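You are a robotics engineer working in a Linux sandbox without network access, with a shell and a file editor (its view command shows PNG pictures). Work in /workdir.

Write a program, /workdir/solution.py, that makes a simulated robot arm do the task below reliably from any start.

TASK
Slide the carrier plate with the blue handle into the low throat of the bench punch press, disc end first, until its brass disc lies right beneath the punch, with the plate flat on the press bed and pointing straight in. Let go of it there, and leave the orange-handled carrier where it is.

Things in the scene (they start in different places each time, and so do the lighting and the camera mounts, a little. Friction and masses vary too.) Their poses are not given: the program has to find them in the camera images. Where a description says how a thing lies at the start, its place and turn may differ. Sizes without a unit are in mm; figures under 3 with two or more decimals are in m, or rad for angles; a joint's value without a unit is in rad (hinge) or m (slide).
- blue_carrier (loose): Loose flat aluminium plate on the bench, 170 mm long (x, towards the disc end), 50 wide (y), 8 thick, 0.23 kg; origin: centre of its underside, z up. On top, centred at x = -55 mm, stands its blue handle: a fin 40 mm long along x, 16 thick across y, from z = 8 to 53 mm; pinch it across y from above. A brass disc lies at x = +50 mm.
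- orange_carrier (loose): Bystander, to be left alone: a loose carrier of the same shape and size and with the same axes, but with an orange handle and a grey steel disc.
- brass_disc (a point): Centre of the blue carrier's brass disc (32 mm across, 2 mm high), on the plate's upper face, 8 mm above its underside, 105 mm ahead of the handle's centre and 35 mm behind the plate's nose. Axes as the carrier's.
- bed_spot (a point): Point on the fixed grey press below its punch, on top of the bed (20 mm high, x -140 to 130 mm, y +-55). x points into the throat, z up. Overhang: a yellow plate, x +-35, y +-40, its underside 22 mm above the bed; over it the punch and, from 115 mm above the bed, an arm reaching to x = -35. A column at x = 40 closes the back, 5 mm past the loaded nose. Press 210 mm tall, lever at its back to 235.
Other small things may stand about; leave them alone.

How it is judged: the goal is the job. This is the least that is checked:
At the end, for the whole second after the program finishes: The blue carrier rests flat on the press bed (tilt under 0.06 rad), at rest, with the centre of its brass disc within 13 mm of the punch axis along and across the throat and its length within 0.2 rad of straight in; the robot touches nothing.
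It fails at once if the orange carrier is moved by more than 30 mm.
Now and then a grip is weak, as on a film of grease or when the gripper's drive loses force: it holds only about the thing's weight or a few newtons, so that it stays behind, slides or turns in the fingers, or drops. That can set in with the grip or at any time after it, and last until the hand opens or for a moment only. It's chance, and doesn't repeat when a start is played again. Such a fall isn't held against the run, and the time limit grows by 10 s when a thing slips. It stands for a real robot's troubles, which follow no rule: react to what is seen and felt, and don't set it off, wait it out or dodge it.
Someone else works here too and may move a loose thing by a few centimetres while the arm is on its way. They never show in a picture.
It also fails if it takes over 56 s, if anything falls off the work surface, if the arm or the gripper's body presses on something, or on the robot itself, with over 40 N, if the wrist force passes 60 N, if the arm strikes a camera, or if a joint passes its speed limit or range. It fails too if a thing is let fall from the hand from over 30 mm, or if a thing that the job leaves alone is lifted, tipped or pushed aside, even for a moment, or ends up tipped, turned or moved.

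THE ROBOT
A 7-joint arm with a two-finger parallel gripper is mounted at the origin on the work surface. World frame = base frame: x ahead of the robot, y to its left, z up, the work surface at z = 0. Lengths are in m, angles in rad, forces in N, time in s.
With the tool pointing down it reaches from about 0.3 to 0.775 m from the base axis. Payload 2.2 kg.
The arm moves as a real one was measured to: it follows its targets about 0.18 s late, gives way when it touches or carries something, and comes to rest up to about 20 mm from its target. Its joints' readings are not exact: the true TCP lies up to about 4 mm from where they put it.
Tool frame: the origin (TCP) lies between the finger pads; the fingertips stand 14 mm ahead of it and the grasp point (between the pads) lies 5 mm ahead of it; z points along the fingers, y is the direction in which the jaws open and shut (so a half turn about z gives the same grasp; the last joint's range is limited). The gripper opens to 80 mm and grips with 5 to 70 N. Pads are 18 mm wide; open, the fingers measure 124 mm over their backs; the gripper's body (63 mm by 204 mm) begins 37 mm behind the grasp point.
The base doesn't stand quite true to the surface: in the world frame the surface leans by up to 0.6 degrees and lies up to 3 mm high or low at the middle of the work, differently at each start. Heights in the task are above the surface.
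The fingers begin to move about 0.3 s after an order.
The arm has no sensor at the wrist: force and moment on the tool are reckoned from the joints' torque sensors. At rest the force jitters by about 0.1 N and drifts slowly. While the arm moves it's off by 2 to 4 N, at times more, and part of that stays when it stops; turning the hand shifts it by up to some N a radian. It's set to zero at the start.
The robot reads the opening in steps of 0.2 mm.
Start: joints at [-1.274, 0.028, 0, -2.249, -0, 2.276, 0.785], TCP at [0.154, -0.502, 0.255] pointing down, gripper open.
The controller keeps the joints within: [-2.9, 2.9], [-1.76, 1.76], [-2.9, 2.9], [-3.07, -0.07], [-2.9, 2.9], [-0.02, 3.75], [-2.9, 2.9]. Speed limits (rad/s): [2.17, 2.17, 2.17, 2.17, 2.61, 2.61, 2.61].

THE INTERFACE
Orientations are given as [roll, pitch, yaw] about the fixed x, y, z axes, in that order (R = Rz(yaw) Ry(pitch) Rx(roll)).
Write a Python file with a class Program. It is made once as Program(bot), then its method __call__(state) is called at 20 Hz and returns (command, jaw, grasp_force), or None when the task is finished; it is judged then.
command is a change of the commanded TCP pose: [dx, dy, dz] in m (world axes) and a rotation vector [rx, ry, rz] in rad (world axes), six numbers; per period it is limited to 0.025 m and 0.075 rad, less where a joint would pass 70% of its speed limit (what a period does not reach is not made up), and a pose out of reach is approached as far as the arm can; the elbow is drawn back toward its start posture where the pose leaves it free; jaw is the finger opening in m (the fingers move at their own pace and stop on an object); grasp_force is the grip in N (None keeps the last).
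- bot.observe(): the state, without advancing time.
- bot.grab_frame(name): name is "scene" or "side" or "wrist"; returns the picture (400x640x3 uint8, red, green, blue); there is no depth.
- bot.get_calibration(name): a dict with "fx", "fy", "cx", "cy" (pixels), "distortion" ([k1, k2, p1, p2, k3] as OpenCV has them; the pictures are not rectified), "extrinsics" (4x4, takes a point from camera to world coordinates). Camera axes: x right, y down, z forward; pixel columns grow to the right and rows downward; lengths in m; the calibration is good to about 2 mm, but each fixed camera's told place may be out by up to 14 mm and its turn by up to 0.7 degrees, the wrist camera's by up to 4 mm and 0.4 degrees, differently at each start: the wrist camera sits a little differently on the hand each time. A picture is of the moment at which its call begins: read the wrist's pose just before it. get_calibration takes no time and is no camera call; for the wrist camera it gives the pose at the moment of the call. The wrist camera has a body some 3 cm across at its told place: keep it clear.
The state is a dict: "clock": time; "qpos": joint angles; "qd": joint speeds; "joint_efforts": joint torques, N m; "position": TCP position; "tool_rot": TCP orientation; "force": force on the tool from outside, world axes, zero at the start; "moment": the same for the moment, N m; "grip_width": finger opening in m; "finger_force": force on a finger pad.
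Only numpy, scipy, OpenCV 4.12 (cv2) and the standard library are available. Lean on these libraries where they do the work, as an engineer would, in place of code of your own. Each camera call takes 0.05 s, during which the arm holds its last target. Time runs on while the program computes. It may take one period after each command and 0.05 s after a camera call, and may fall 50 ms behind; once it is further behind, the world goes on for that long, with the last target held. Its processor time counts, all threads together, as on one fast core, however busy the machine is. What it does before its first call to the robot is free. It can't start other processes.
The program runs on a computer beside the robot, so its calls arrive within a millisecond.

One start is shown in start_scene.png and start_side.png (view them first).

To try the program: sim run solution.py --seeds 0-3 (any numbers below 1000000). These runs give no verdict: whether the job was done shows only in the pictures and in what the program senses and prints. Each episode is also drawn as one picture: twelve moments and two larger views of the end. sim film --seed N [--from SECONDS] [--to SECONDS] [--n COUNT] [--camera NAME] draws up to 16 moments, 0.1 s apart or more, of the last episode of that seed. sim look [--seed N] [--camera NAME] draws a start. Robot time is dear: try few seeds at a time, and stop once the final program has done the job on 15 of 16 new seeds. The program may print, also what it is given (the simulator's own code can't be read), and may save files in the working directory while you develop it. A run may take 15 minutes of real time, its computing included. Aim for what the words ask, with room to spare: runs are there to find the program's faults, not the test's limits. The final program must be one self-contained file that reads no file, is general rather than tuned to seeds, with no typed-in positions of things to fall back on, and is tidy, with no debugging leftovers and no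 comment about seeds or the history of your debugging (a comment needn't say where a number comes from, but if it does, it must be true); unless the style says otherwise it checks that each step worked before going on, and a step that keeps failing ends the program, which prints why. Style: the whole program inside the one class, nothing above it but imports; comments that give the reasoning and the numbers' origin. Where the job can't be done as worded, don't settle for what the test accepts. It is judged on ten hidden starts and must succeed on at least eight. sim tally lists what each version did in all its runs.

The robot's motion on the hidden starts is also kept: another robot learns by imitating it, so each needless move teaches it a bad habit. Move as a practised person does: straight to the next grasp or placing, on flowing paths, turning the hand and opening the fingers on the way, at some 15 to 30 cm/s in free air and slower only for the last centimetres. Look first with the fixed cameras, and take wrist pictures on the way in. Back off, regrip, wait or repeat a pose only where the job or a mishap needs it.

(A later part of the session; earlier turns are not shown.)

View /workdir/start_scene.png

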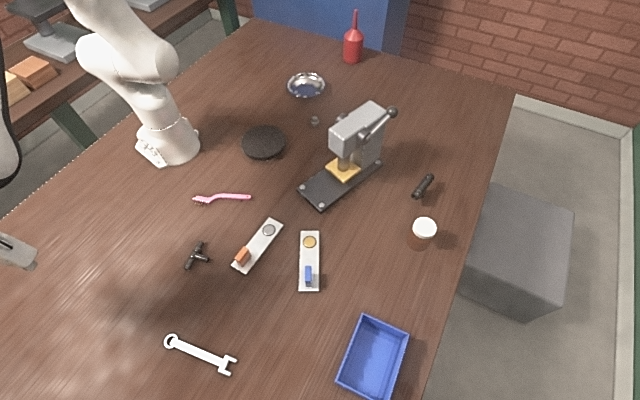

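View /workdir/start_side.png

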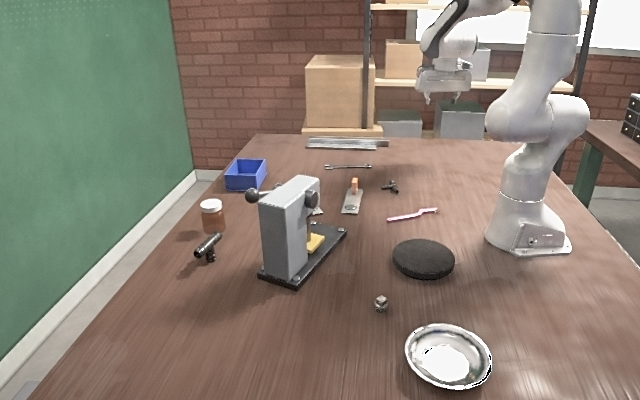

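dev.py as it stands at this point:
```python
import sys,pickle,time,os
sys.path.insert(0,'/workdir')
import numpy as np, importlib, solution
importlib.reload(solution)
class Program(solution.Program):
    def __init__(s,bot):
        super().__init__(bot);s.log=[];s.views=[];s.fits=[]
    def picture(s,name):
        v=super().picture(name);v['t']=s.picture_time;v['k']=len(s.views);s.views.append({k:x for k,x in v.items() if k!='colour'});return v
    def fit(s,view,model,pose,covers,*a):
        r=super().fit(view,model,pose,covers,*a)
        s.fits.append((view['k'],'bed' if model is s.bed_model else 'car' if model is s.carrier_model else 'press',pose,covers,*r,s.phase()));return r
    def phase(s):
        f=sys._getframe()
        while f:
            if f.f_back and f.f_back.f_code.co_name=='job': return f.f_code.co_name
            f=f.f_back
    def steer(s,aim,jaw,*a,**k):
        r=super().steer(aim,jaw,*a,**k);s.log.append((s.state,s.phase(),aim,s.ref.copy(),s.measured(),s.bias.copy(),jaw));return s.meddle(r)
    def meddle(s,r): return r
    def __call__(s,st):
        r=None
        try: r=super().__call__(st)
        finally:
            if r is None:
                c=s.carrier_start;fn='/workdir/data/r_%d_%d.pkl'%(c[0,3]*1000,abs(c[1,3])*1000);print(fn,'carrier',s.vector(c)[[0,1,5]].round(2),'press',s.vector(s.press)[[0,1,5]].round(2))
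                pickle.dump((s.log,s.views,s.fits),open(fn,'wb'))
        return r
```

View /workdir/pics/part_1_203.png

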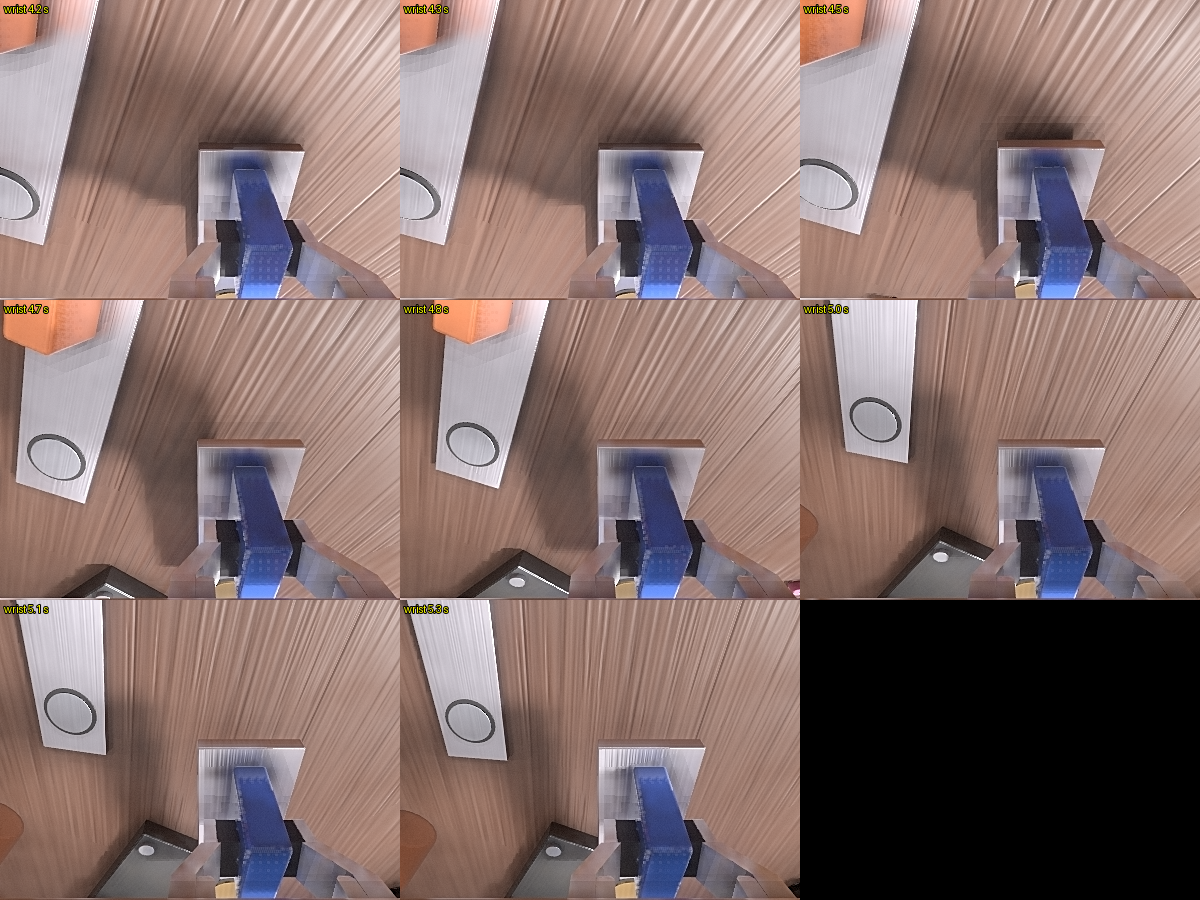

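```bash
cd /workdir && awk 'length>110' solution.py; sim run solution.py --seeds 300-307 | grep -v drawn
```

```text
seed 300: ran (13.32 s, 0.17 s of it while the program computed)
  peaks (forces smoothed over 0.04 s; joint_speed as a share of its limit): {'wrist_N': 3.5, 'joint_speed': 0.48}; upsets: ['blue_carrier was moved 15 mm at 2.6 s']
  printed:
     12.0 s  disc -0.7 mm along and -2.8 mm across from the punch, turned -0.020 rad
seed 301: ran (12.4 s, 0.2 s of it while the program computed)
  peaks (forces smoothed over 0.04 s; joint_speed as a share of its limit): {'wrist_N': 3.73, 'joint_speed': 0.41}; upsets: ['blue_carrier was moved 23 mm at 2.1 s']
  printed:
      4.5 s  setting the carrier down to take a new grip
     11.1 s  disc -0.9 mm along and -1.8 mm across from the punch, turned -0.000 rad
seed 302: ran (10.23 s, 0.23 s of it while the program computed)
  peaks (forces smoothed over 0.04 s; joint_speed as a share of its limit): {'wrist_N': 3.49, 'joint_speed': 0.49}; upsets: ['blue_carrier was moved 35 mm at 1.7 s']
  printed:
      8.9 s  disc -1.9 mm along and -1.9 mm across from the punch, turned +0.003 rad
seed 303: ran (15.03 s, 0.23 s of it while the program computed)
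  peaks (forces smoothed over 0.04 s; joint_speed as a share of its limit): {'wrist_N': 5.84, 'joint_speed': 0.44}
  printed:
      5.8 s  setting the carrier down to take a new grip
     13.7 s  disc +0.9 mm along and -4.7 mm across from the punch, turned -0.010 rad
seed 304: ran (11.53 s, 0.18 s of it while the program computed)
  peaks (forces smoothed over 0.04 s; joint_speed as a share of its limit): {'wrist_N': 7.19, 'joint_speed': 0.44}
  printed:
     10.2 s  disc +0.8 mm along and -4.0 mm across from the punch, turned -0.016 rad
seed 305: ran (13.58 s, 0.23 s of it while the program computed)
  peaks (forces smoothed over 0.04 s; joint_speed as a share of its limit): {'wrist_N': 3.6, 'joint_speed': 0.44}; upsets: ['blue_carrier was moved 32 mm at 2.7 s']
  printed:
     12.3 s  disc -0.4 mm along and -2.4 mm across from the punch, turned -0.014 rad
seed 306: ran (11.24 s, 0.19 s of it while the program computed)
  peaks (forces smoothed over 0.04 s; joint_speed as a share of its limit): {'wrist_N': 5.34, 'joint_speed': 0.46}; upsets: ['blue_carrier was moved 31 mm at 1.8 s']
  printed:
      9.9 s  disc +0.2 mm along and -1.7 mm across from the punch, turned -0.009 rad
seed 307: ran (14.03 s, 0.18 s of it while the program computed)
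  peaks (forces smoothed over 0.04 s; joint_speed as a share of its limit): {'wrist_N': 5.37, 'joint_speed': 0.55}
  printed:
     12.7 s  disc +0.0 mm along and -4.1 mm across from the punch, turned -0.021 rad
8 run
```

```bash
cd /workdir && sim run solution.py --seeds 308-315 | grep -v drawn; cat > mont.py <<'E'
import cv2,glob,numpy as np,os
for name,seeds in (('m1',range(300,308)),('m2',range(308,316))):
    O=[]
    for k in seeds:
        im=cv2.imread(max(glob.glob(f'pics/film_*_{k}.png'),key=os.path.getmtime))
        o=np.hstack([np.vstack([im[:225,:300],im[450:675,900:]]),im[675:,:600]]);cv2.putText(o,str(k),(800,30),0,1,(0,255,0),2);O.append(o)
    cv2.imwrite(name+'.png',np.vstack([np.hstack(O[i:i+2]) for i in range(0,8,2)]))
E
python3 mont.py
```

View /workdir/m1.png

View /workdir/m2.png

```text
seed 308: ran (10.17 s, 0.17 s of it while the program computed)
  peaks (forces smoothed over 0.04 s; joint_speed as a share of its limit): {'wrist_N': 4.95, 'joint_speed': 0.59}; upsets: ['blue_carrier was moved 21 mm at 1.5 s']
  printed:
      8.9 s  disc +1.4 mm along and -2.9 mm across from the punch, turned -0.003 rad
seed 309: ran (11.36 s, 0.21 s of it while the program computed)
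  peaks (forces smoothed over 0.04 s; joint_speed as a share of its limit): {'wrist_N': 4.07, 'joint_speed': 0.41}
  printed:
     10.1 s  disc -0.1 mm along and -0.3 mm across from the punch, turned -0.003 rad
seed 310: ran (10.28 s, 0.18 s of it while the program computed)
  peaks (forces smoothed over 0.04 s; joint_speed as a share of its limit): {'wrist_N': 3.79, 'joint_speed': 0.6}
  printed:
      9.0 s  disc -1.1 mm along and -2.3 mm across from the punch, turned +0.003 rad
seed 311: ran (10.72 s, 0.22 s of it while the program computed)
  peaks (forces smoothed over 0.04 s; joint_speed as a share of its limit): {'wrist_N': 3.56, 'joint_speed': 0.43}
  printed:
      9.4 s  disc +0.5 mm along and -0.8 mm across from the punch, turned +0.008 rad
seed 312: ran (10.8 s, 0.15 s of it while the program computed)
  peaks (forces smoothed over 0.04 s; joint_speed as a share of its limit): {'wrist_N': 3.48, 'joint_speed': 0.63}; upsets: ['blue_carrier was moved 31 mm at 2.2 s']
  printed:
      9.5 s  disc +1.7 mm along and -2.5 mm across from the punch, turned +0.009 rad
seed 313: ran (13.8 s, 0.2 s of it while the program computed)
  peaks (forces smoothed over 0.04 s; joint_speed as a share of its limit): {'wrist_N': 3.5, 'joint_speed': 0.47}; upsets: ['blue_carrier was moved 16 mm at 2.7 s']
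  printed:
     12.5 s  disc -0.7 mm along and -0.8 mm across from the punch, turned -0.002 rad
seed 314: ran (11.97 s, 0.17 s of it while the program computed)
  peaks (forces smoothed over 0.04 s; joint_speed as a share of its limit): {'wrist_N': 3.44, 'joint_speed': 0.47}; upsets: ['blue_carrier was moved 18 mm at 1.5 s']
  printed:
     10.7 s  disc -0.6 mm along and -4.4 mm across from the punch, turned -0.015 rad
seed 315: ran (18.42 s, 0.17 s of it while the program computed)
  peaks (forces smoothed over 0.04 s; joint_speed as a share of its limit): {'wrist_N': 5.42, 'joint_speed': 0.65}
  printed:
      8.5 s  setting the carrier down to take a new grip
     17.1 s  disc -0.9 mm along and -3.2 mm across from the punch, turned -0.011 rad
8 run
```

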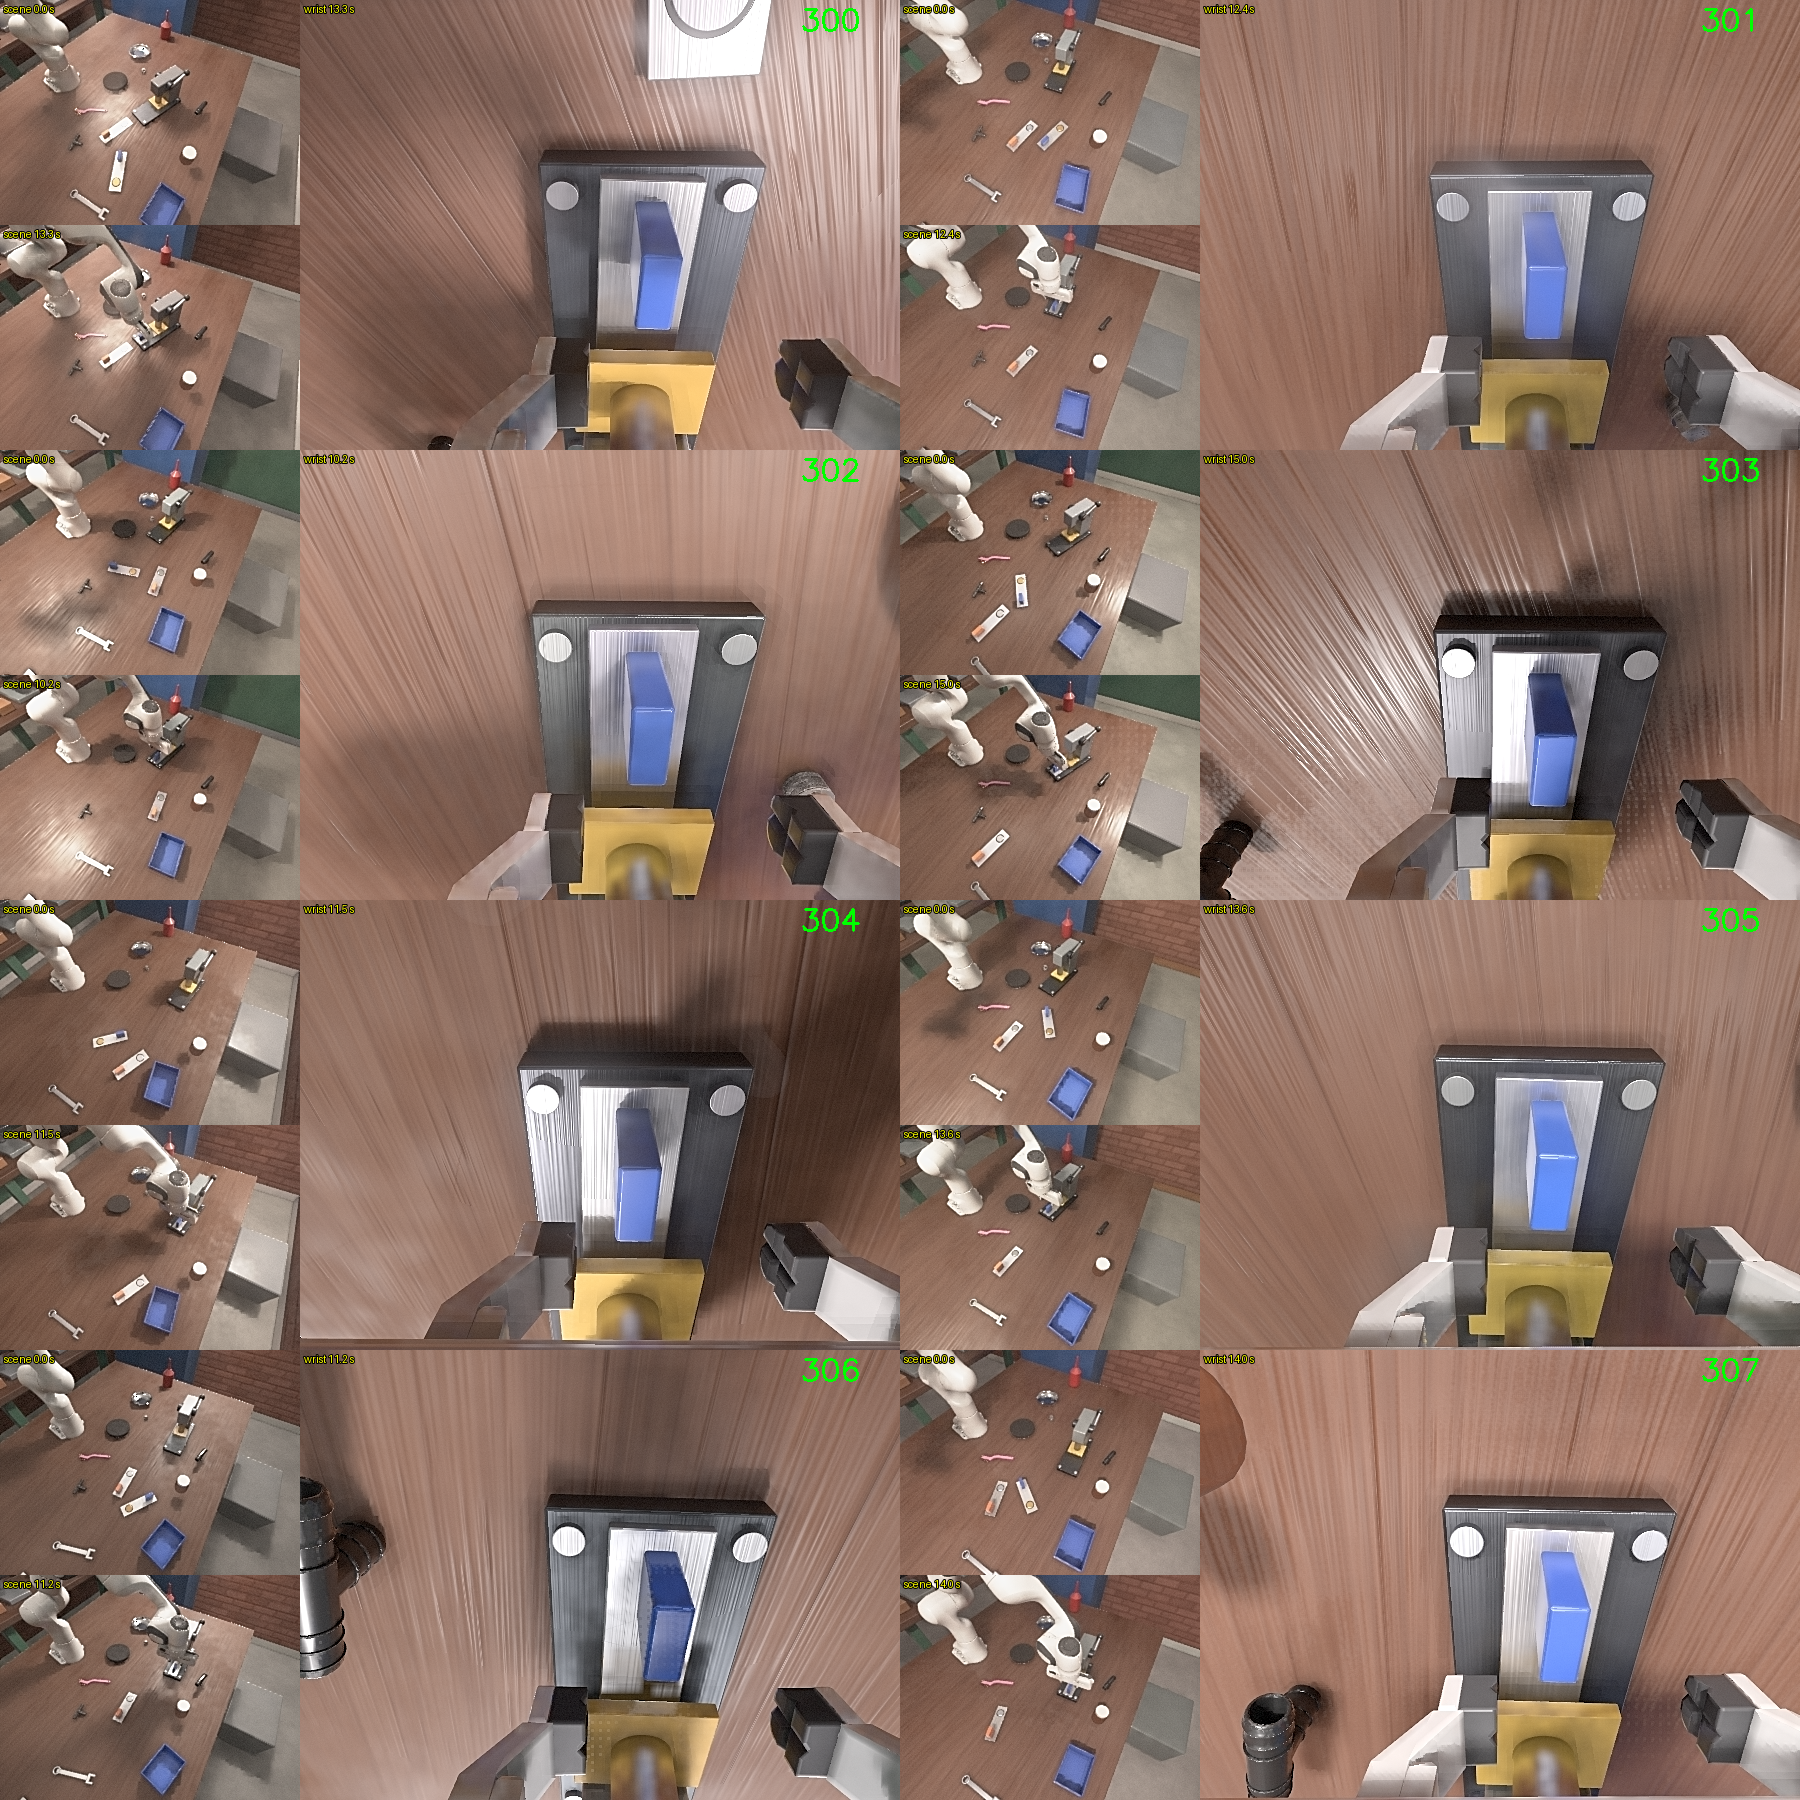

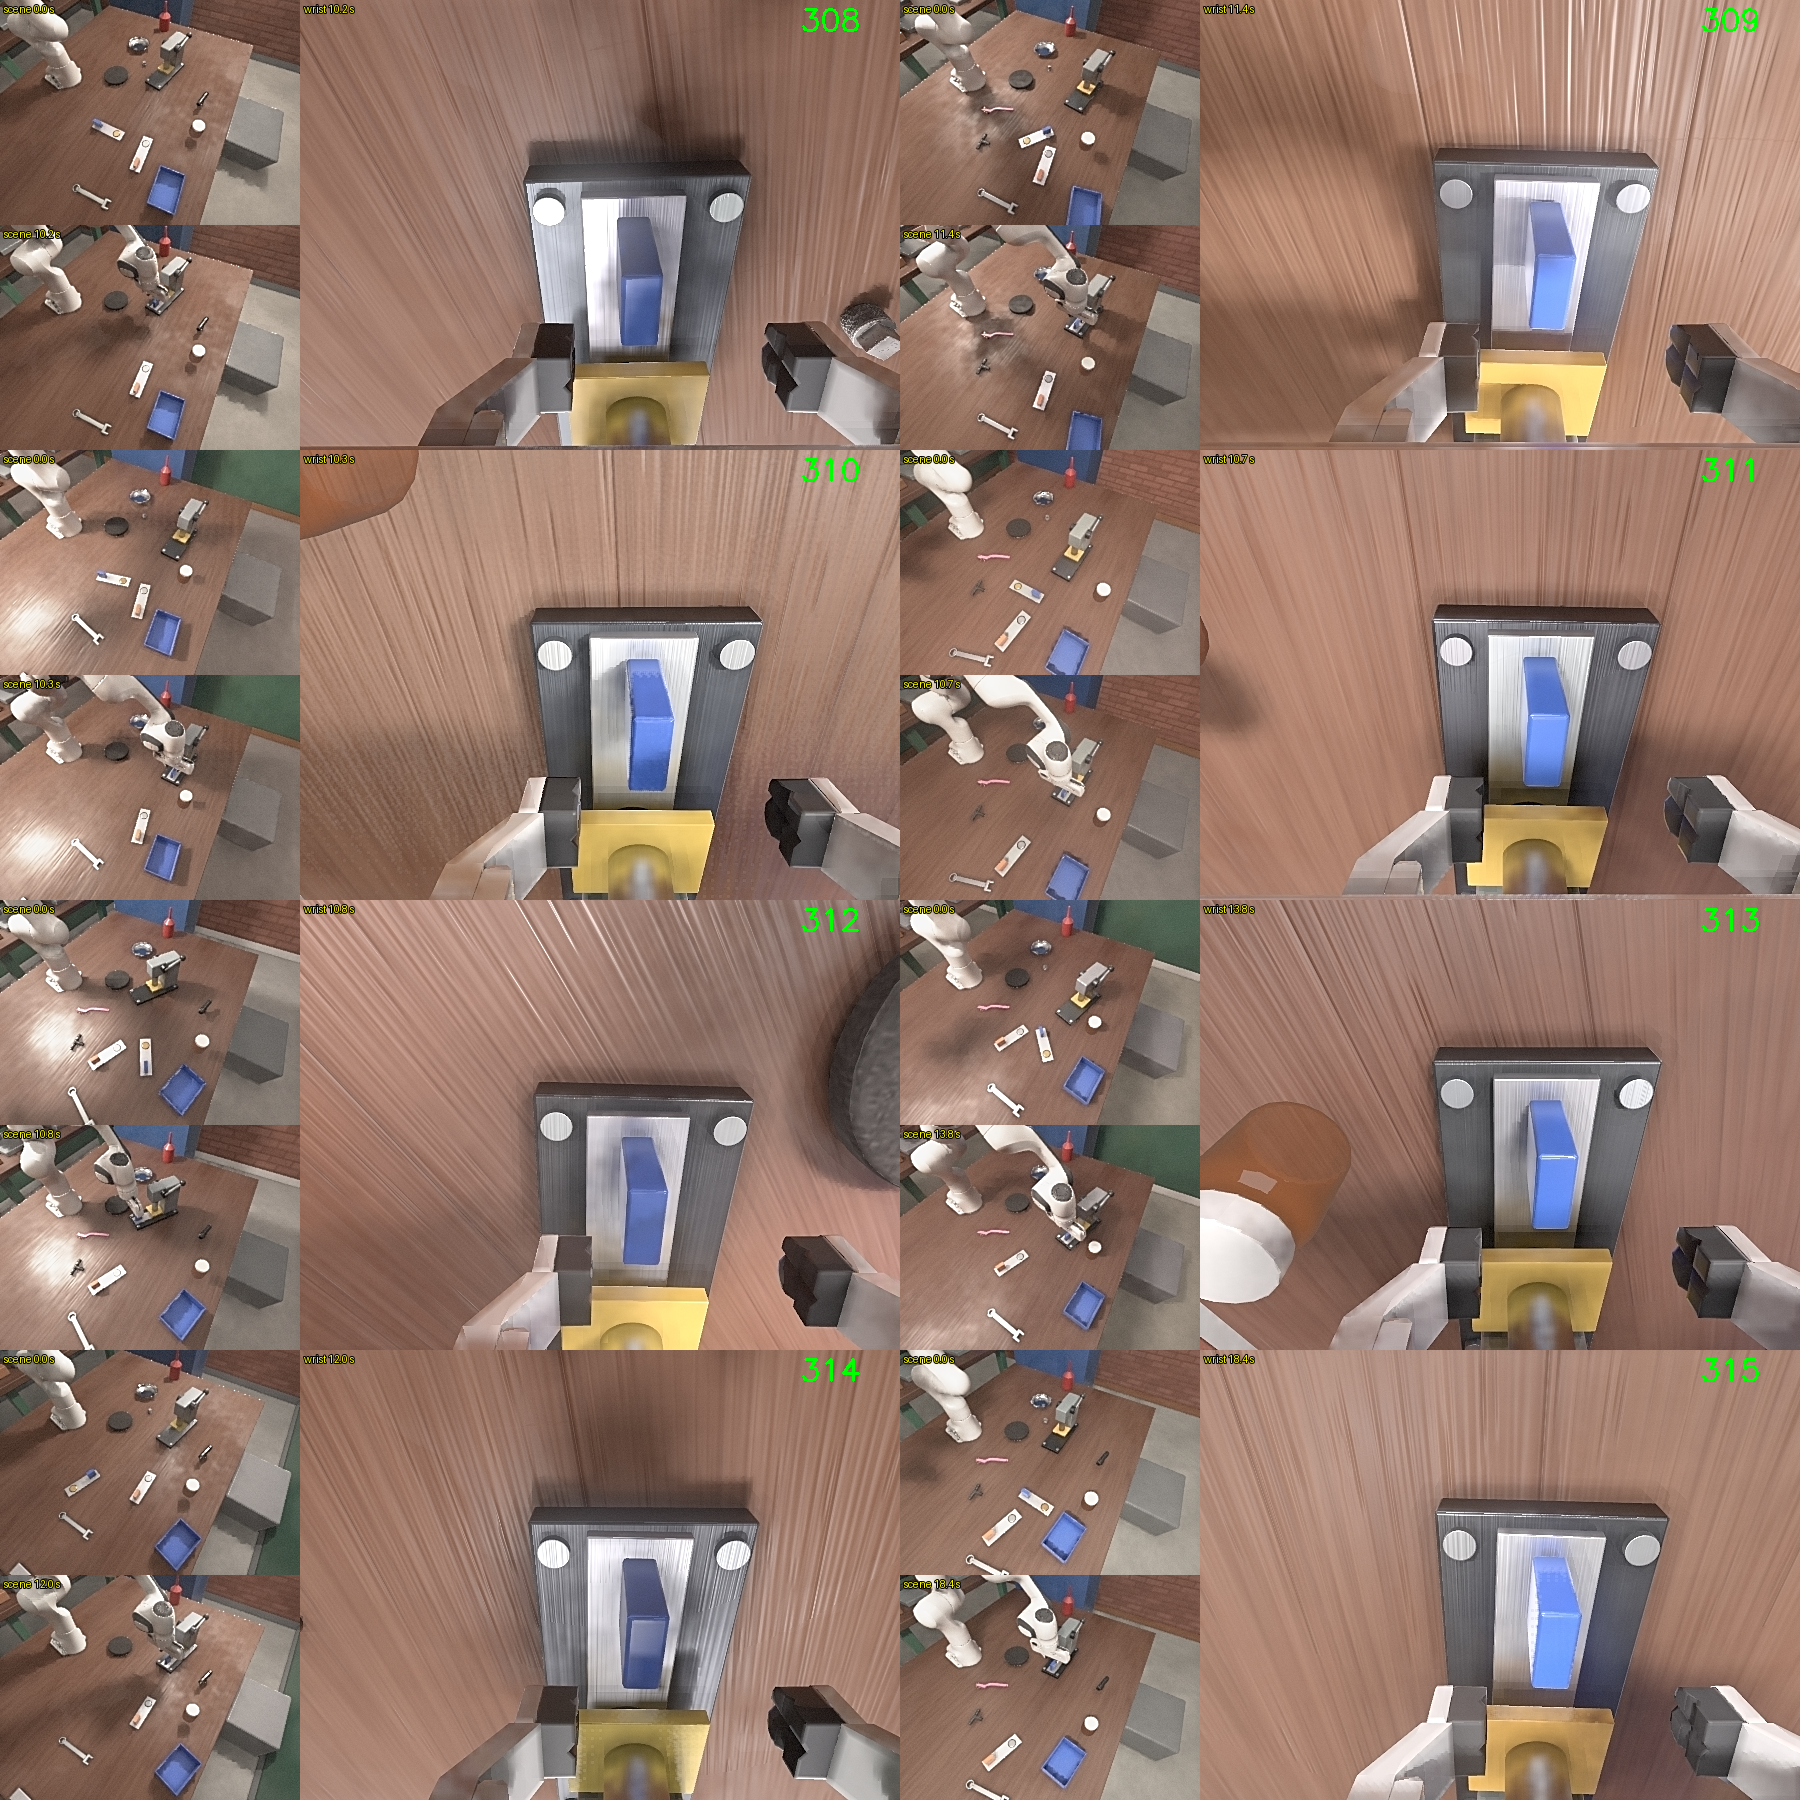

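```bash
cd /workdir && for a in "301 3.6 4.7" "303 4.7 6.0" "315 7.4 8.7"; do set -- $a; sim film --seed $1 --from $2 --to $3 --n 3 --camera wrist; done; python3 - <<'E'
import cv2,glob,os,numpy as np
cv2.imwrite('m.png',np.vstack([cv2.imread(max(glob.glob(f'pics/part_*_{k}.png'),key=os.path.getmtime)) for k in (301,303,315)]))
E
sim tally | tail -25; grep -n -i "seed\|debug\|open(\|pickle" solution.py; sed -n 108,215p solution.py
```

View /workdir/m.png

```text
picture: /workdir/pics/part_2_301.png
picture: /workdir/pics/part_3_303.png
picture: /workdir/pics/part_4_315.png
versions 1-3: 18 runs
version 4, dev.py: 31 runs, on seeds 0-21,31,111-112,202; peak wrist force 8 N, highest fall 1 mm, largest shift of a thing to be left alone 0 mm
version 5, w3.py: 3 runs, on seeds 0-1,7; peak wrist force 6 N, highest fall 0 mm, largest shift of a thing to be left alone 0 mm
version 6, w2.py: 2 runs, on seeds 2-3; peak wrist force 7 N, highest fall 32 mm, largest shift of a thing to be left alone 0 mm
version 7, w1.py: 2 runs, on seeds 4-5; peak wrist force 12 N, highest fall 14 mm, largest shift of a thing to be left alone 0 mm
version 8, w2.py: 1 runs, on seeds 0; peak wrist force 4 N, highest fall 30 mm, largest shift of a thing to be left alone 0 mm
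version 9, w4.py: 1 runs, on seeds 6; peak wrist force 4 N, highest fall 0 mm, largest shift of a thing to be left alone 0 mm
version 10, solution.py: 16 runs, on seeds 100-115; peak wrist force 8 N, highest fall 6 mm, largest shift of a thing to be left alone 0 mm
version 11, w1.py: 2 runs, on seeds 30-31; peak wrist force 17 N, highest fall 1 mm, largest shift of a thing to be left alone 0 mm
version 12, solution.py: 8 runs, on seeds 200-207; peak wrist force 6 N, highest fall 0 mm, largest shift of a thing to be left alone 0 mm
version 13, d202.py: 1 runs, on seeds 202; peak wrist force 6 N, highest fall 0 mm, largest shift of a thing to be left alone 0 mm
version 14, l0.py: 1 runs, on seeds 112; peak wrist force 6 N, highest fall 0 mm, largest shift of a thing to be left alone 0 mm
version 15, solution.py as it stands: 16 runs, on seeds 300-315; peak wrist force 7 N, highest fall 17 mm, largest shift of a thing to be left alone 0 mm

    # ---------------------------------------------------------------- the job

    def job(self):
        self.survey()
        self.start_servo()
        for _ in range(self.ATTEMPTS):
            if not (yield from self.grasp()):
                continue
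            # A hand that leans forward would meet the press's arm, so that grip only moves it clear.
            if self.lean < 0 or not (yield from self.carry()) or not (yield from self.slide_in()):
                yield from self.recover()
            elif (yield from self.release_and_check()):
                return
        raise RuntimeError(f"the carrier is not in place after {self.ATTEMPTS} attempts")

    def survey(self):
        """Finds carrier and press in the scene camera, or failing that in the side camera."""
        presses, carriers = [], []
        for name in ("scene", "side"):
            view = self.picture(name)
            if name == "scene":
                self.survey_view = view
            presses.append(self.find(view, self.press_model, self.BED_HEIGHT))
            carriers.append(self.find(view, self.carrier_model, self.PINCH[2]))
            (self.press, press_fit), (self.carrier, carrier_fit) = self.best(presses), self.best(carriers)
            if min(press_fit, carrier_fit) > self.GOOD_FIT:
                break
        # A poorer fit will do to set out on, since the wrist camera has to confirm it.
        if min(press_fit, carrier_fit) < 0.35:
            raise RuntimeError("the fixed cameras don't show both the blue carrier and the press")
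        self.carrier_start, self.astray = self.carrier, carrier_fit < self.GOOD_FIT

    def grasp(self):
        """Comes down on the handle, following it with the wrist camera. True once it is held."""
        began = self.state["clock"]
        self.lean = self.reachable_lean()
        # Of the equal headings, the one nearest the press's saves turning with the load.
        near = self.ref[5] if self.bench_z is not None else self.press_heading()
        goal = self.hand_goal(self.carrier, near, wind_limit=3.6)
        jaw, closing_since, last_z = self.OPEN, None, np.inf
        self.tare = self.force()
        while True:
            now = self.state["clock"]
            if now - max(began, self.carrier_seen) > 9 or now - began > 15:
                raise RuntimeError("the wrist camera can't guide the hand to the blue handle")
            if closing_since is None:
                self.watch_lying_carrier()
                self.lean = self.clear_lean()
            goal = self.hand_goal(self.carrier, goal[5])
            off, above = self.remaining(goal)

            # A funnel: the fingertips pass the handle's top only when nearly centred on it.
            rise = np.clip(2.5 * (off - 0.003), 0, 0.08 + 0.25 * off)
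            rise = min(rise, max(above, 0.0 if off < 0.012 else 0.10))   # no needless climbing
            back = 0.0
            if closing_since is None and now - self.carrier_seen > 1.0:
                # Stay high until it is seen. If it is lost, take a wider view from further back.
                self.astray = self.astray or now - max(began, self.carrier_seen) > 5
                rise, back = max(rise, 0.16 if self.astray else 0.10), 0.04 * self.astray
            aim = self.shifted(goal, rise, back)
            if above < min(rise, 0.035) - 0.012:   # clear the handle before moving sideways
                aim = np.r_[self.ref[:2], aim[2], self.ref[3:]]
            if above > 0.04:
                self.tare = self.force()
            # A touch above the wrist doesn't show as force, but the arm stops short of its orders.
            stalled = self.late[2] < -0.010 and abs(self.measured()[2] - last_z) < 0.001
            last_z = self.measured()[2]
            if above < 0.04 and (stalled or closing_since is None and self.pressing()):
                self.report("the robot touched something on its way down")
                self.carrier_seen, self.room = -np.inf, self.room + 0.01
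                yield from self.rise(0.06)
                return False

            # The pads need over half a second to reach the handle, so they start before the end.
            if (closing_since is None and rise < 0.002 and self.state["grip_width"] > 0.04
                    and self.offset(goal, self.measured()) < 0.007
                    and self.measured()[2] - goal[2] < 0.025 and abs(self.ref[4] - goal[4]) < 0.05):
                jaw, closing_since = 0.0, now
            gripped = self.state["finger_force"] > 2 and self.state["grip_width"] < 0.018
            if closing_since is not None and (gripped or now - closing_since > 1.3):
                break
            yield self.steer(aim, jaw, self.FAST, self.SLOW if above < 0.04 else self.FAST)

        if not self.holding():
            self.report("the fingers missed the handle")
            self.carrier_seen = -np.inf
            yield from self.let_go()
            return False
        # The pads have pushed the handle to their middle, so measure anew how it sits in the hand.
        view = self.picture("wrist")
        pose, quality = self.fit(view, self.carrier_model, self.carrier,
                                 self.covers(view, (self.press, self.PRESS_BOXES)),
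                                 [0.005, 0.005, 0.002, 0.005, 0.005, 0.05],
                                 self.grid(x=(0.003, 7), y=(0.006, 13), z=(0.002, 5), yaw=(0.04, 5)))
        # The handle is surely there, so a poor fit means only that something hides part of the
        # carrier. Later fits are then judged against this one.
        if quality > 0.25:
            self.carrier = pose
        self.held_fit = min(0.4, 0.6 * quality)
        self.in_hand = self.as_grasped = np.linalg.inv(view["hand"]) @ self.carrier
        self.astray, self.misses = False, 0
        if self.bench_z is None:
            self.bench_z = self.carrier[2, 3] - self.PINCH[2]
            self.press[2, 3] = self.bench_z + self.BED_HEIGHT
            self.picked_at, self.grasp_yaw = self.level(self.carrier), self.ref[5]
        return True
```

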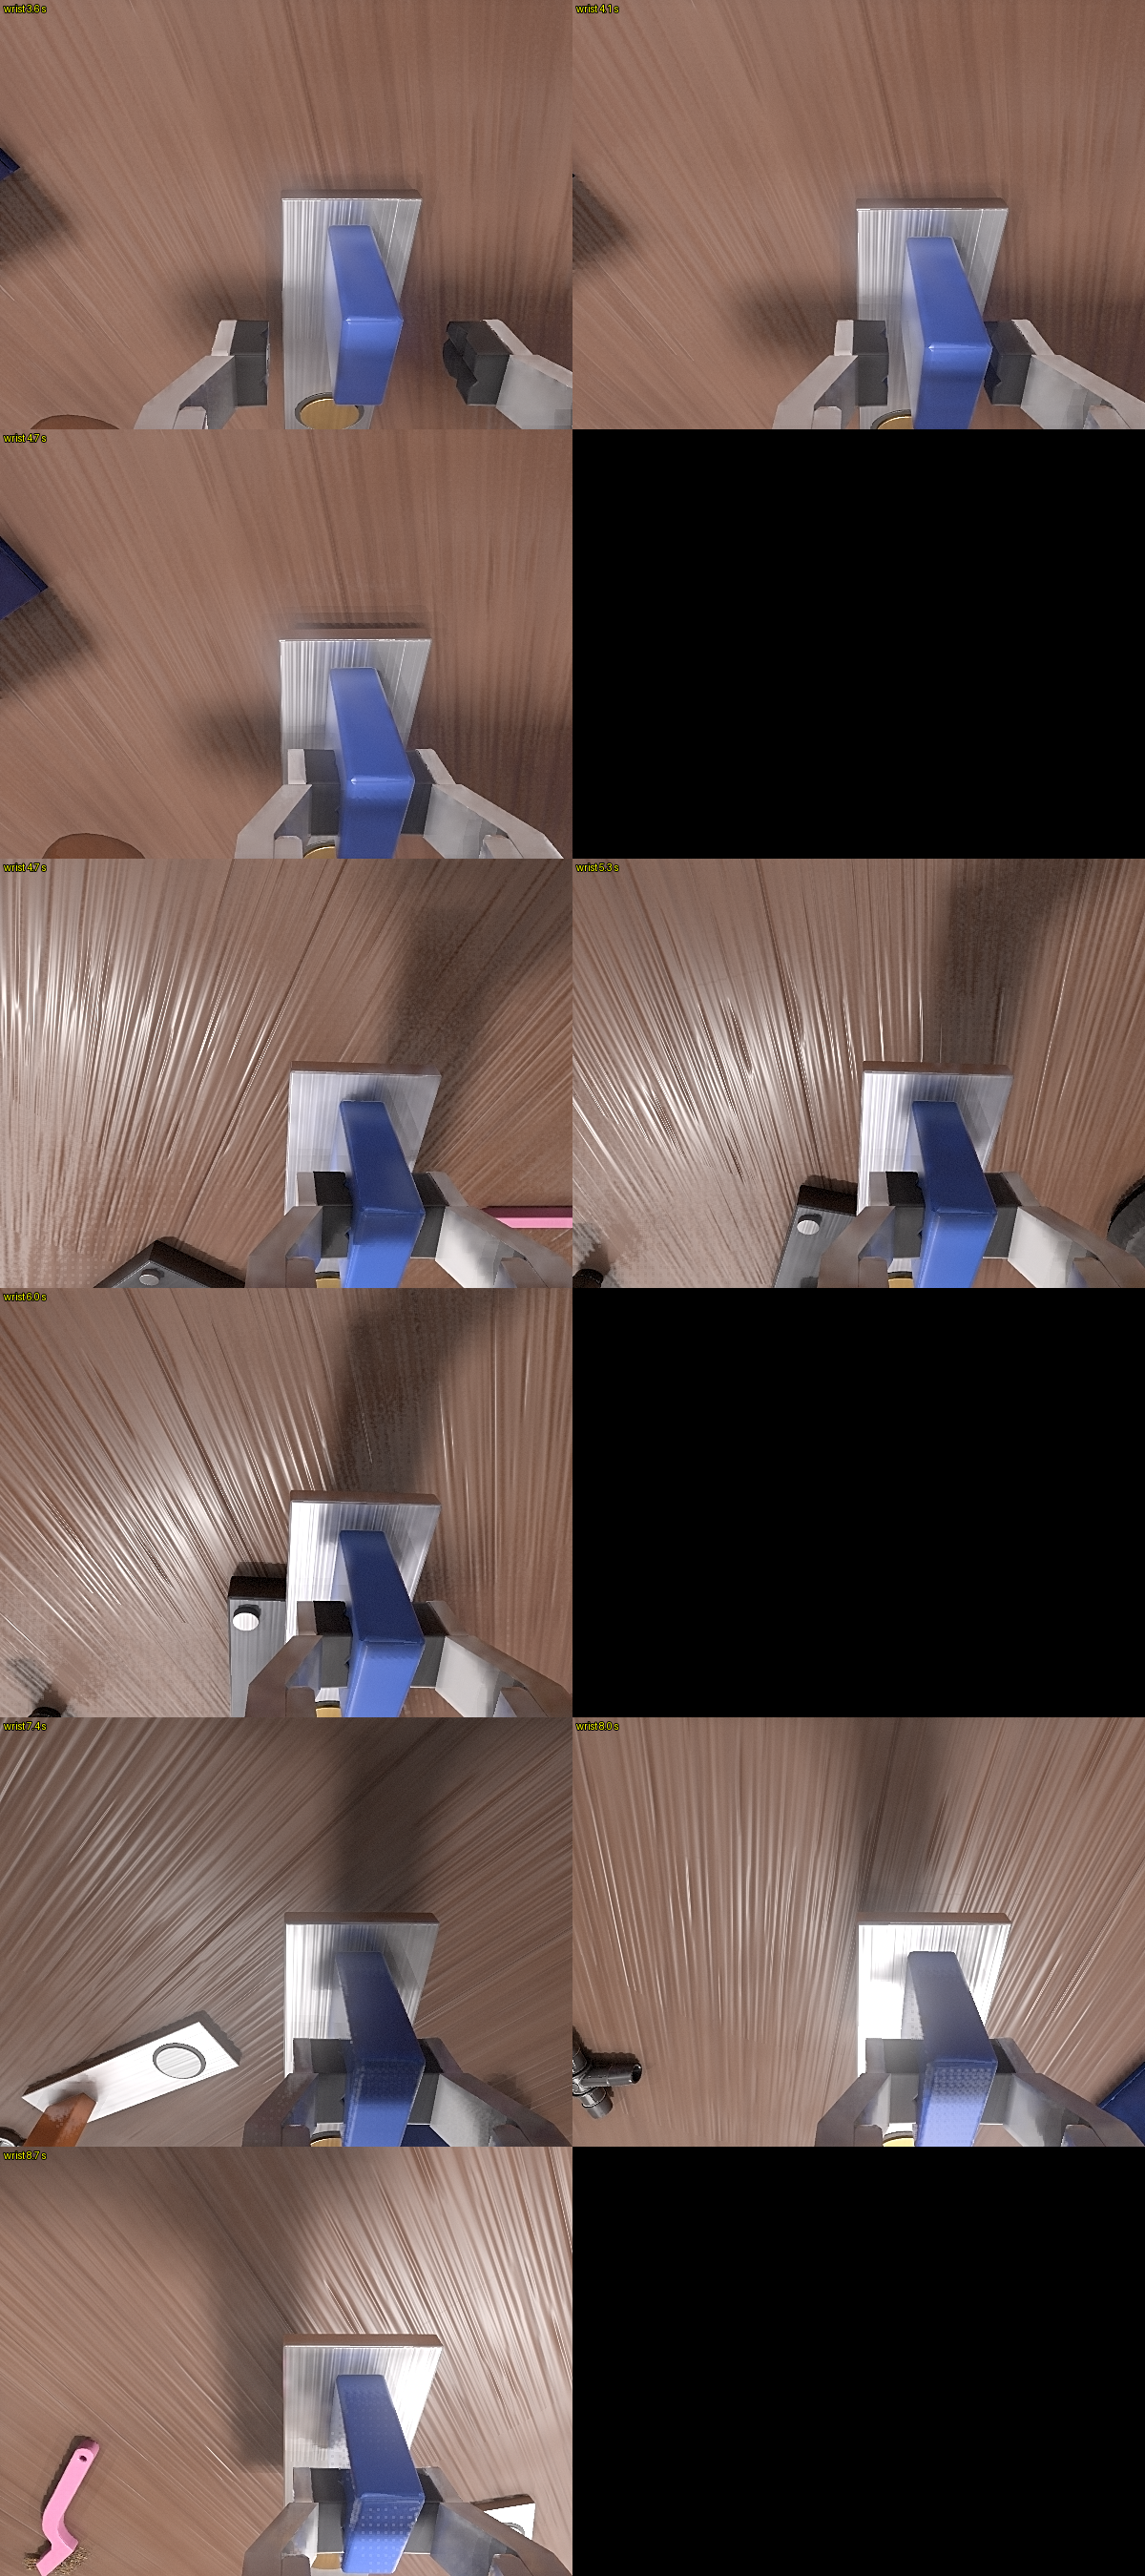

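```bash
cd /workdir && sim run dev.py --seeds 301; sim run dev.py --seeds 303
```

```text
seed 301: ran (10.83 s, 0.18 s of it while the program computed)
  peaks (forces smoothed over 0.04 s; joint_speed as a share of its limit): {'wrist_N': 4.04, 'joint_speed': 0.38}; upsets: ['blue_carrier was moved 23 mm at 2.1 s']
  printed:
      9.5 s  disc -0.1 mm along and -2.9 mm across from the punch, turned -0.011 rad
    /workdir/data/r_628_151.pkl carrier [ 0.63 -0.15  1.31] press [0.49 0.27 1.67]
seed 301 drawn, picture: /workdir/pics/film_103_301.png
1 run
seed 303: ran (9.9 s, 0.25 s of it while the program computed)
  peaks (forces smoothed over 0.04 s; joint_speed as a share of its limit): {'wrist_N': 3.18, 'joint_speed': 0.44}
  printed:
      8.6 s  disc +2.2 mm along and -3.2 mm across from the punch, turned -0.002 rad
    /workdir/data/r_535_228.pkl carrier [ 0.54 -0.23  2.24] press [0.56 0.24 1.18]
seed 303 drawn, picture: /workdir/pics/film_104_303.png
1 run
```

```bash
cd /workdir && python3 show.py 535_228 f 3 7.5 | grep car | cut -c1-140; python3 show.py 628_151 f 4 5.5 | grep " car "; python3 - <<'E'
import cv2,glob,os,numpy as np
for k,fr in ((303,[(0,0),(0,1),(1,0)]),):
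    im=cv2.imread(glob.glob(f'pics/part_3_{k}.png')[0]);O=[cv2.resize(im[450*r+190:450*r+450,600*c+260:600*c+500],None,fx=2.5,fy=2.5,interpolation=cv2.INTER_CUBIC) for r,c in fr]
    for o in O:
        for y in range(0,650,50): cv2.line(o,(0,y),(600,y),(0,255,0),1)
cv2.imwrite('m.png',np.hstack(O))
E
```

View /workdir/m.png

```text
8 3.75 grasp car [ 527.5 -224.2   38.6    0.1   -0.   216.3] q0.54 [ 3.4  2.7  0.3 -1.9 19.5 -5.5]
9 4.00 carry car [ 529.4 -223.3   39.8   -0.2    0.1  217.3] q0.51 [ 3.4  2.6  0.3 -1.6 19.5 -4.2]
9 4.00 carry car [ 529.4 -223.3   39.7   -0.1   -0.4  217.2] q0.53 [ 3.3  2.6  0.2 -1.6 19.  -4.2]
10 4.25 carry car [ 533.8 -223.7   61.8   -0.8    0.5  216.5] q0.55 [ 3.4  2.6  0.3 -1.6 19.5 -4. ]
10 4.25 carry car [ 533.8 -223.7   61.7   -0.8    0.4  216.5] q0.55 [ 3.4  2.6  0.2 -1.5 19.4 -4. ]
11 4.50 carry car [ 529.3 -205.7  100.8   -1.3   -0.7  208.1] q0.60 [ 3.3  2.6  0.3 -1.6 19.5 -4.1]
11 4.50 carry car [ 529.2 -205.5  100.7   -1.3   -0.4  208.1] q0.60 [ 3.5  2.6  0.1 -1.5 19.8 -4.1]
12 4.75 carry car [ 504.8 -138.2  111.2    0.4   -1.3  187.3] q0.64 [ 3.4  2.6  0.2 -1.6 19.5 -4.2]
12 4.75 carry car [ 504.9 -138.3  111.3    0.4   -2.3  187.3] q0.58 [ 3.3  2.6  0.4 -1.6 18.5 -4.3]
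13 5.00 carry car [484.  -75.8 109.    0.8   0.  165.2] q0.55 [ 3.4  2.6  0.2 -1.5 19.5 -3.9]
13 5.00 carry car [483.5 -72.5 108.1   0.9   4.5 166.2] q0.56 [ 6.5  2.7 -1.3 -1.2 24.  -2.9]
14 5.25 carry car [478.9 -39.2 114.9   0.5   0.4 146.5] q0.58 [ 3.4  2.6  0.2 -1.5 19.5 -3.8]
14 5.25 carry car [478.9 -37.3 113.8   0.7   7.4 148.3] q0.67 [ 5.1  2.7 -1.2 -0.9 26.5 -2. ]
14 5.25 carry bed [563.2 227.8  17.1   0.2  -0.2 117.7] q0.58 
14 5.25 carry bed [574.3 224.6  18.1  -0.   -0.1 109.8] q0.15 
14 5.25 carry bed [564.9 250.5  17.6   0.2   0.  123.1] q0.31 
15 5.50 carry car [481.   -1.1 114.3   0.2   0.5 132.5] q0.48 [ 3.4  2.8  0.2 -1.6 19.5 -4.2]
15 5.50 carry car [481.4   0.8 113.1   0.5   7.2 134.7] q0.64 [ 5.2  2.8 -1.3 -0.9 26.2 -2. ]
15 5.50 carry bed [561.5 232.3  17.3   0.1  -0.1 118.6] q0.67 
16 5.75 carry car [479.7  22.3 109.   -0.    0.7 124.2] q0.50 [ 3.4  2.6  0.2 -1.5 19.5 -4. ]
16 5.75 carry car [480.1  24.2 107.8   0.2   7.1 126.1] q0.67 [ 5.1  2.8 -1.3 -0.9 25.9 -2.2]
16 5.75 carry bed [561.1 234.4  16.2   0.3  -0.3 119.3] q0.86 
17 6.00 carry car [481.5  41.8  98.7  -0.5   0.8 120. ] q0.46 [ 3.5  2.7  0.2 -1.6 19.5 -4.4]
17 6.00 carry car [482.   43.5  97.6  -0.3   7.2 121.8] q0.66 [ 5.1  2.7 -1.2 -1.  25.9 -2.6]
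17 6.00 carry bed [560.3 234.4  17.1   0.   -0.1 118.3] q0.73 
18 6.25 slide car [482.   55.8  74.2  -0.1   0.7 118.9] q0.50 [ 3.5  2.7  0.2 -1.6 19.5 -4.3]
18 6.25 slide car [482.6  57.7  73.    0.2   7.3 120.9] q0.69 [ 5.1  2.8 -1.4 -1.  26.1 -2.3]
19 6.50 slide car [489.7  63.7  60.5   0.4   0.2 118.1] q0.52 [ 3.5  2.8  0.2 -1.6 19.5 -4. ]
19 6.50 slide car [489.8  64.2  60.    0.4   0.8 118.2] q0.49 [ 3.8  2.9 -0.5 -1.6 20.1 -3.9]
20 6.75 slide car [501.9  95.9  60.9   0.2  -0.9 117.8] q0.49 [ 3.5  2.7  0.2 -1.6 19.5 -4.2]
20 6.75 slide car [501.9  96.1  60.8   0.1  -0.3 117.8] q0.48 [ 3.6  2.7  0.1 -1.6 20.1 -4.1]
21 7.00 slide car [512.2 124.9  59.5  -0.5  -0.7 118.7] q0.51 [ 3.5  2.9  0.1 -1.6 19.5 -4.1]
21 7.00 slide car [512.3 125.6  58.7  -0.5   0.3 118.6] q0.48 [ 3.9  3.  -0.8 -1.6 20.5 -4.2]
22 7.25 slide car [521.8 134.6  58.   -1.3  -0.8 118.5] q0.47 [ 3.5  3.   0.1 -1.6 19.5 -4. ]
22 7.25 slide car [521.9 135.3  57.1  -1.2   0.1 118.6] q0.51 [ 4.   3.1 -1.  -1.5 20.4 -4. ]
10 4.23 grasp car [ 642.5 -144.1   34.7    0.2    0.1  129. ] q0.58 [ 1.2  0.3 -0.4  0.2 20.   1.3]
11 4.48 carry car [ 643.7 -144.3   35.8   -0.1    0.   128.8] q0.63 [ 1.2  0.2 -0.5  0.2 20.   1.2]
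11 4.48 carry car [ 643.8 -143.8   35.4   -0.     2.   128.9] q0.69 [ 1.7  0.3 -1.   0.3 22.   1.3]
12 4.73 carry car [ 648.6 -145.5   57.4   -1.2    0.1  129. ] q0.62 [ 1.2  0.2 -0.5  0.2 20.   1.1]
12 4.73 carry car [ 648.8 -145.1   57.1   -1.1    2.   129.2] q0.69 [ 1.6  0.2 -0.9  0.3 21.9  1.3]
13 4.98 carry car [ 637.5 -127.9   96.4   -0.6    0.1  132.9] q0.65 [ 1.2  0.2 -0.5  0.3 20.   1.4]
13 4.98 carry car [ 637.6 -127.4   96.1   -0.5    2.1  133.1] q0.69 [ 1.7  0.2 -1.   0.4 22.   1.5]
14 5.23 carry car [594.2 -71.4 107.2   1.7  -0.6 142.9] q0.62 [ 1.2  0.1 -0.6  0.3 20.   1.3]
14 5.23 carry car [594.5 -68.9 105.2   1.7   9.4 142.8] q0.73 [ 3.3  0.2 -3.1  0.2 30.1  1. ]
15 5.48 carry car [557.2 -24.9 104.8   1.1  -0.3 152.1] q0.57 [ 1.2  0.1 -0.6  0.3 20.   1.4]
15 5.48 carry car [557.2 -24.4 104.6   1.2   1.9 152.3] q0.65 [ 1.6  0.  -0.9  0.5 22.2  1.5]
```

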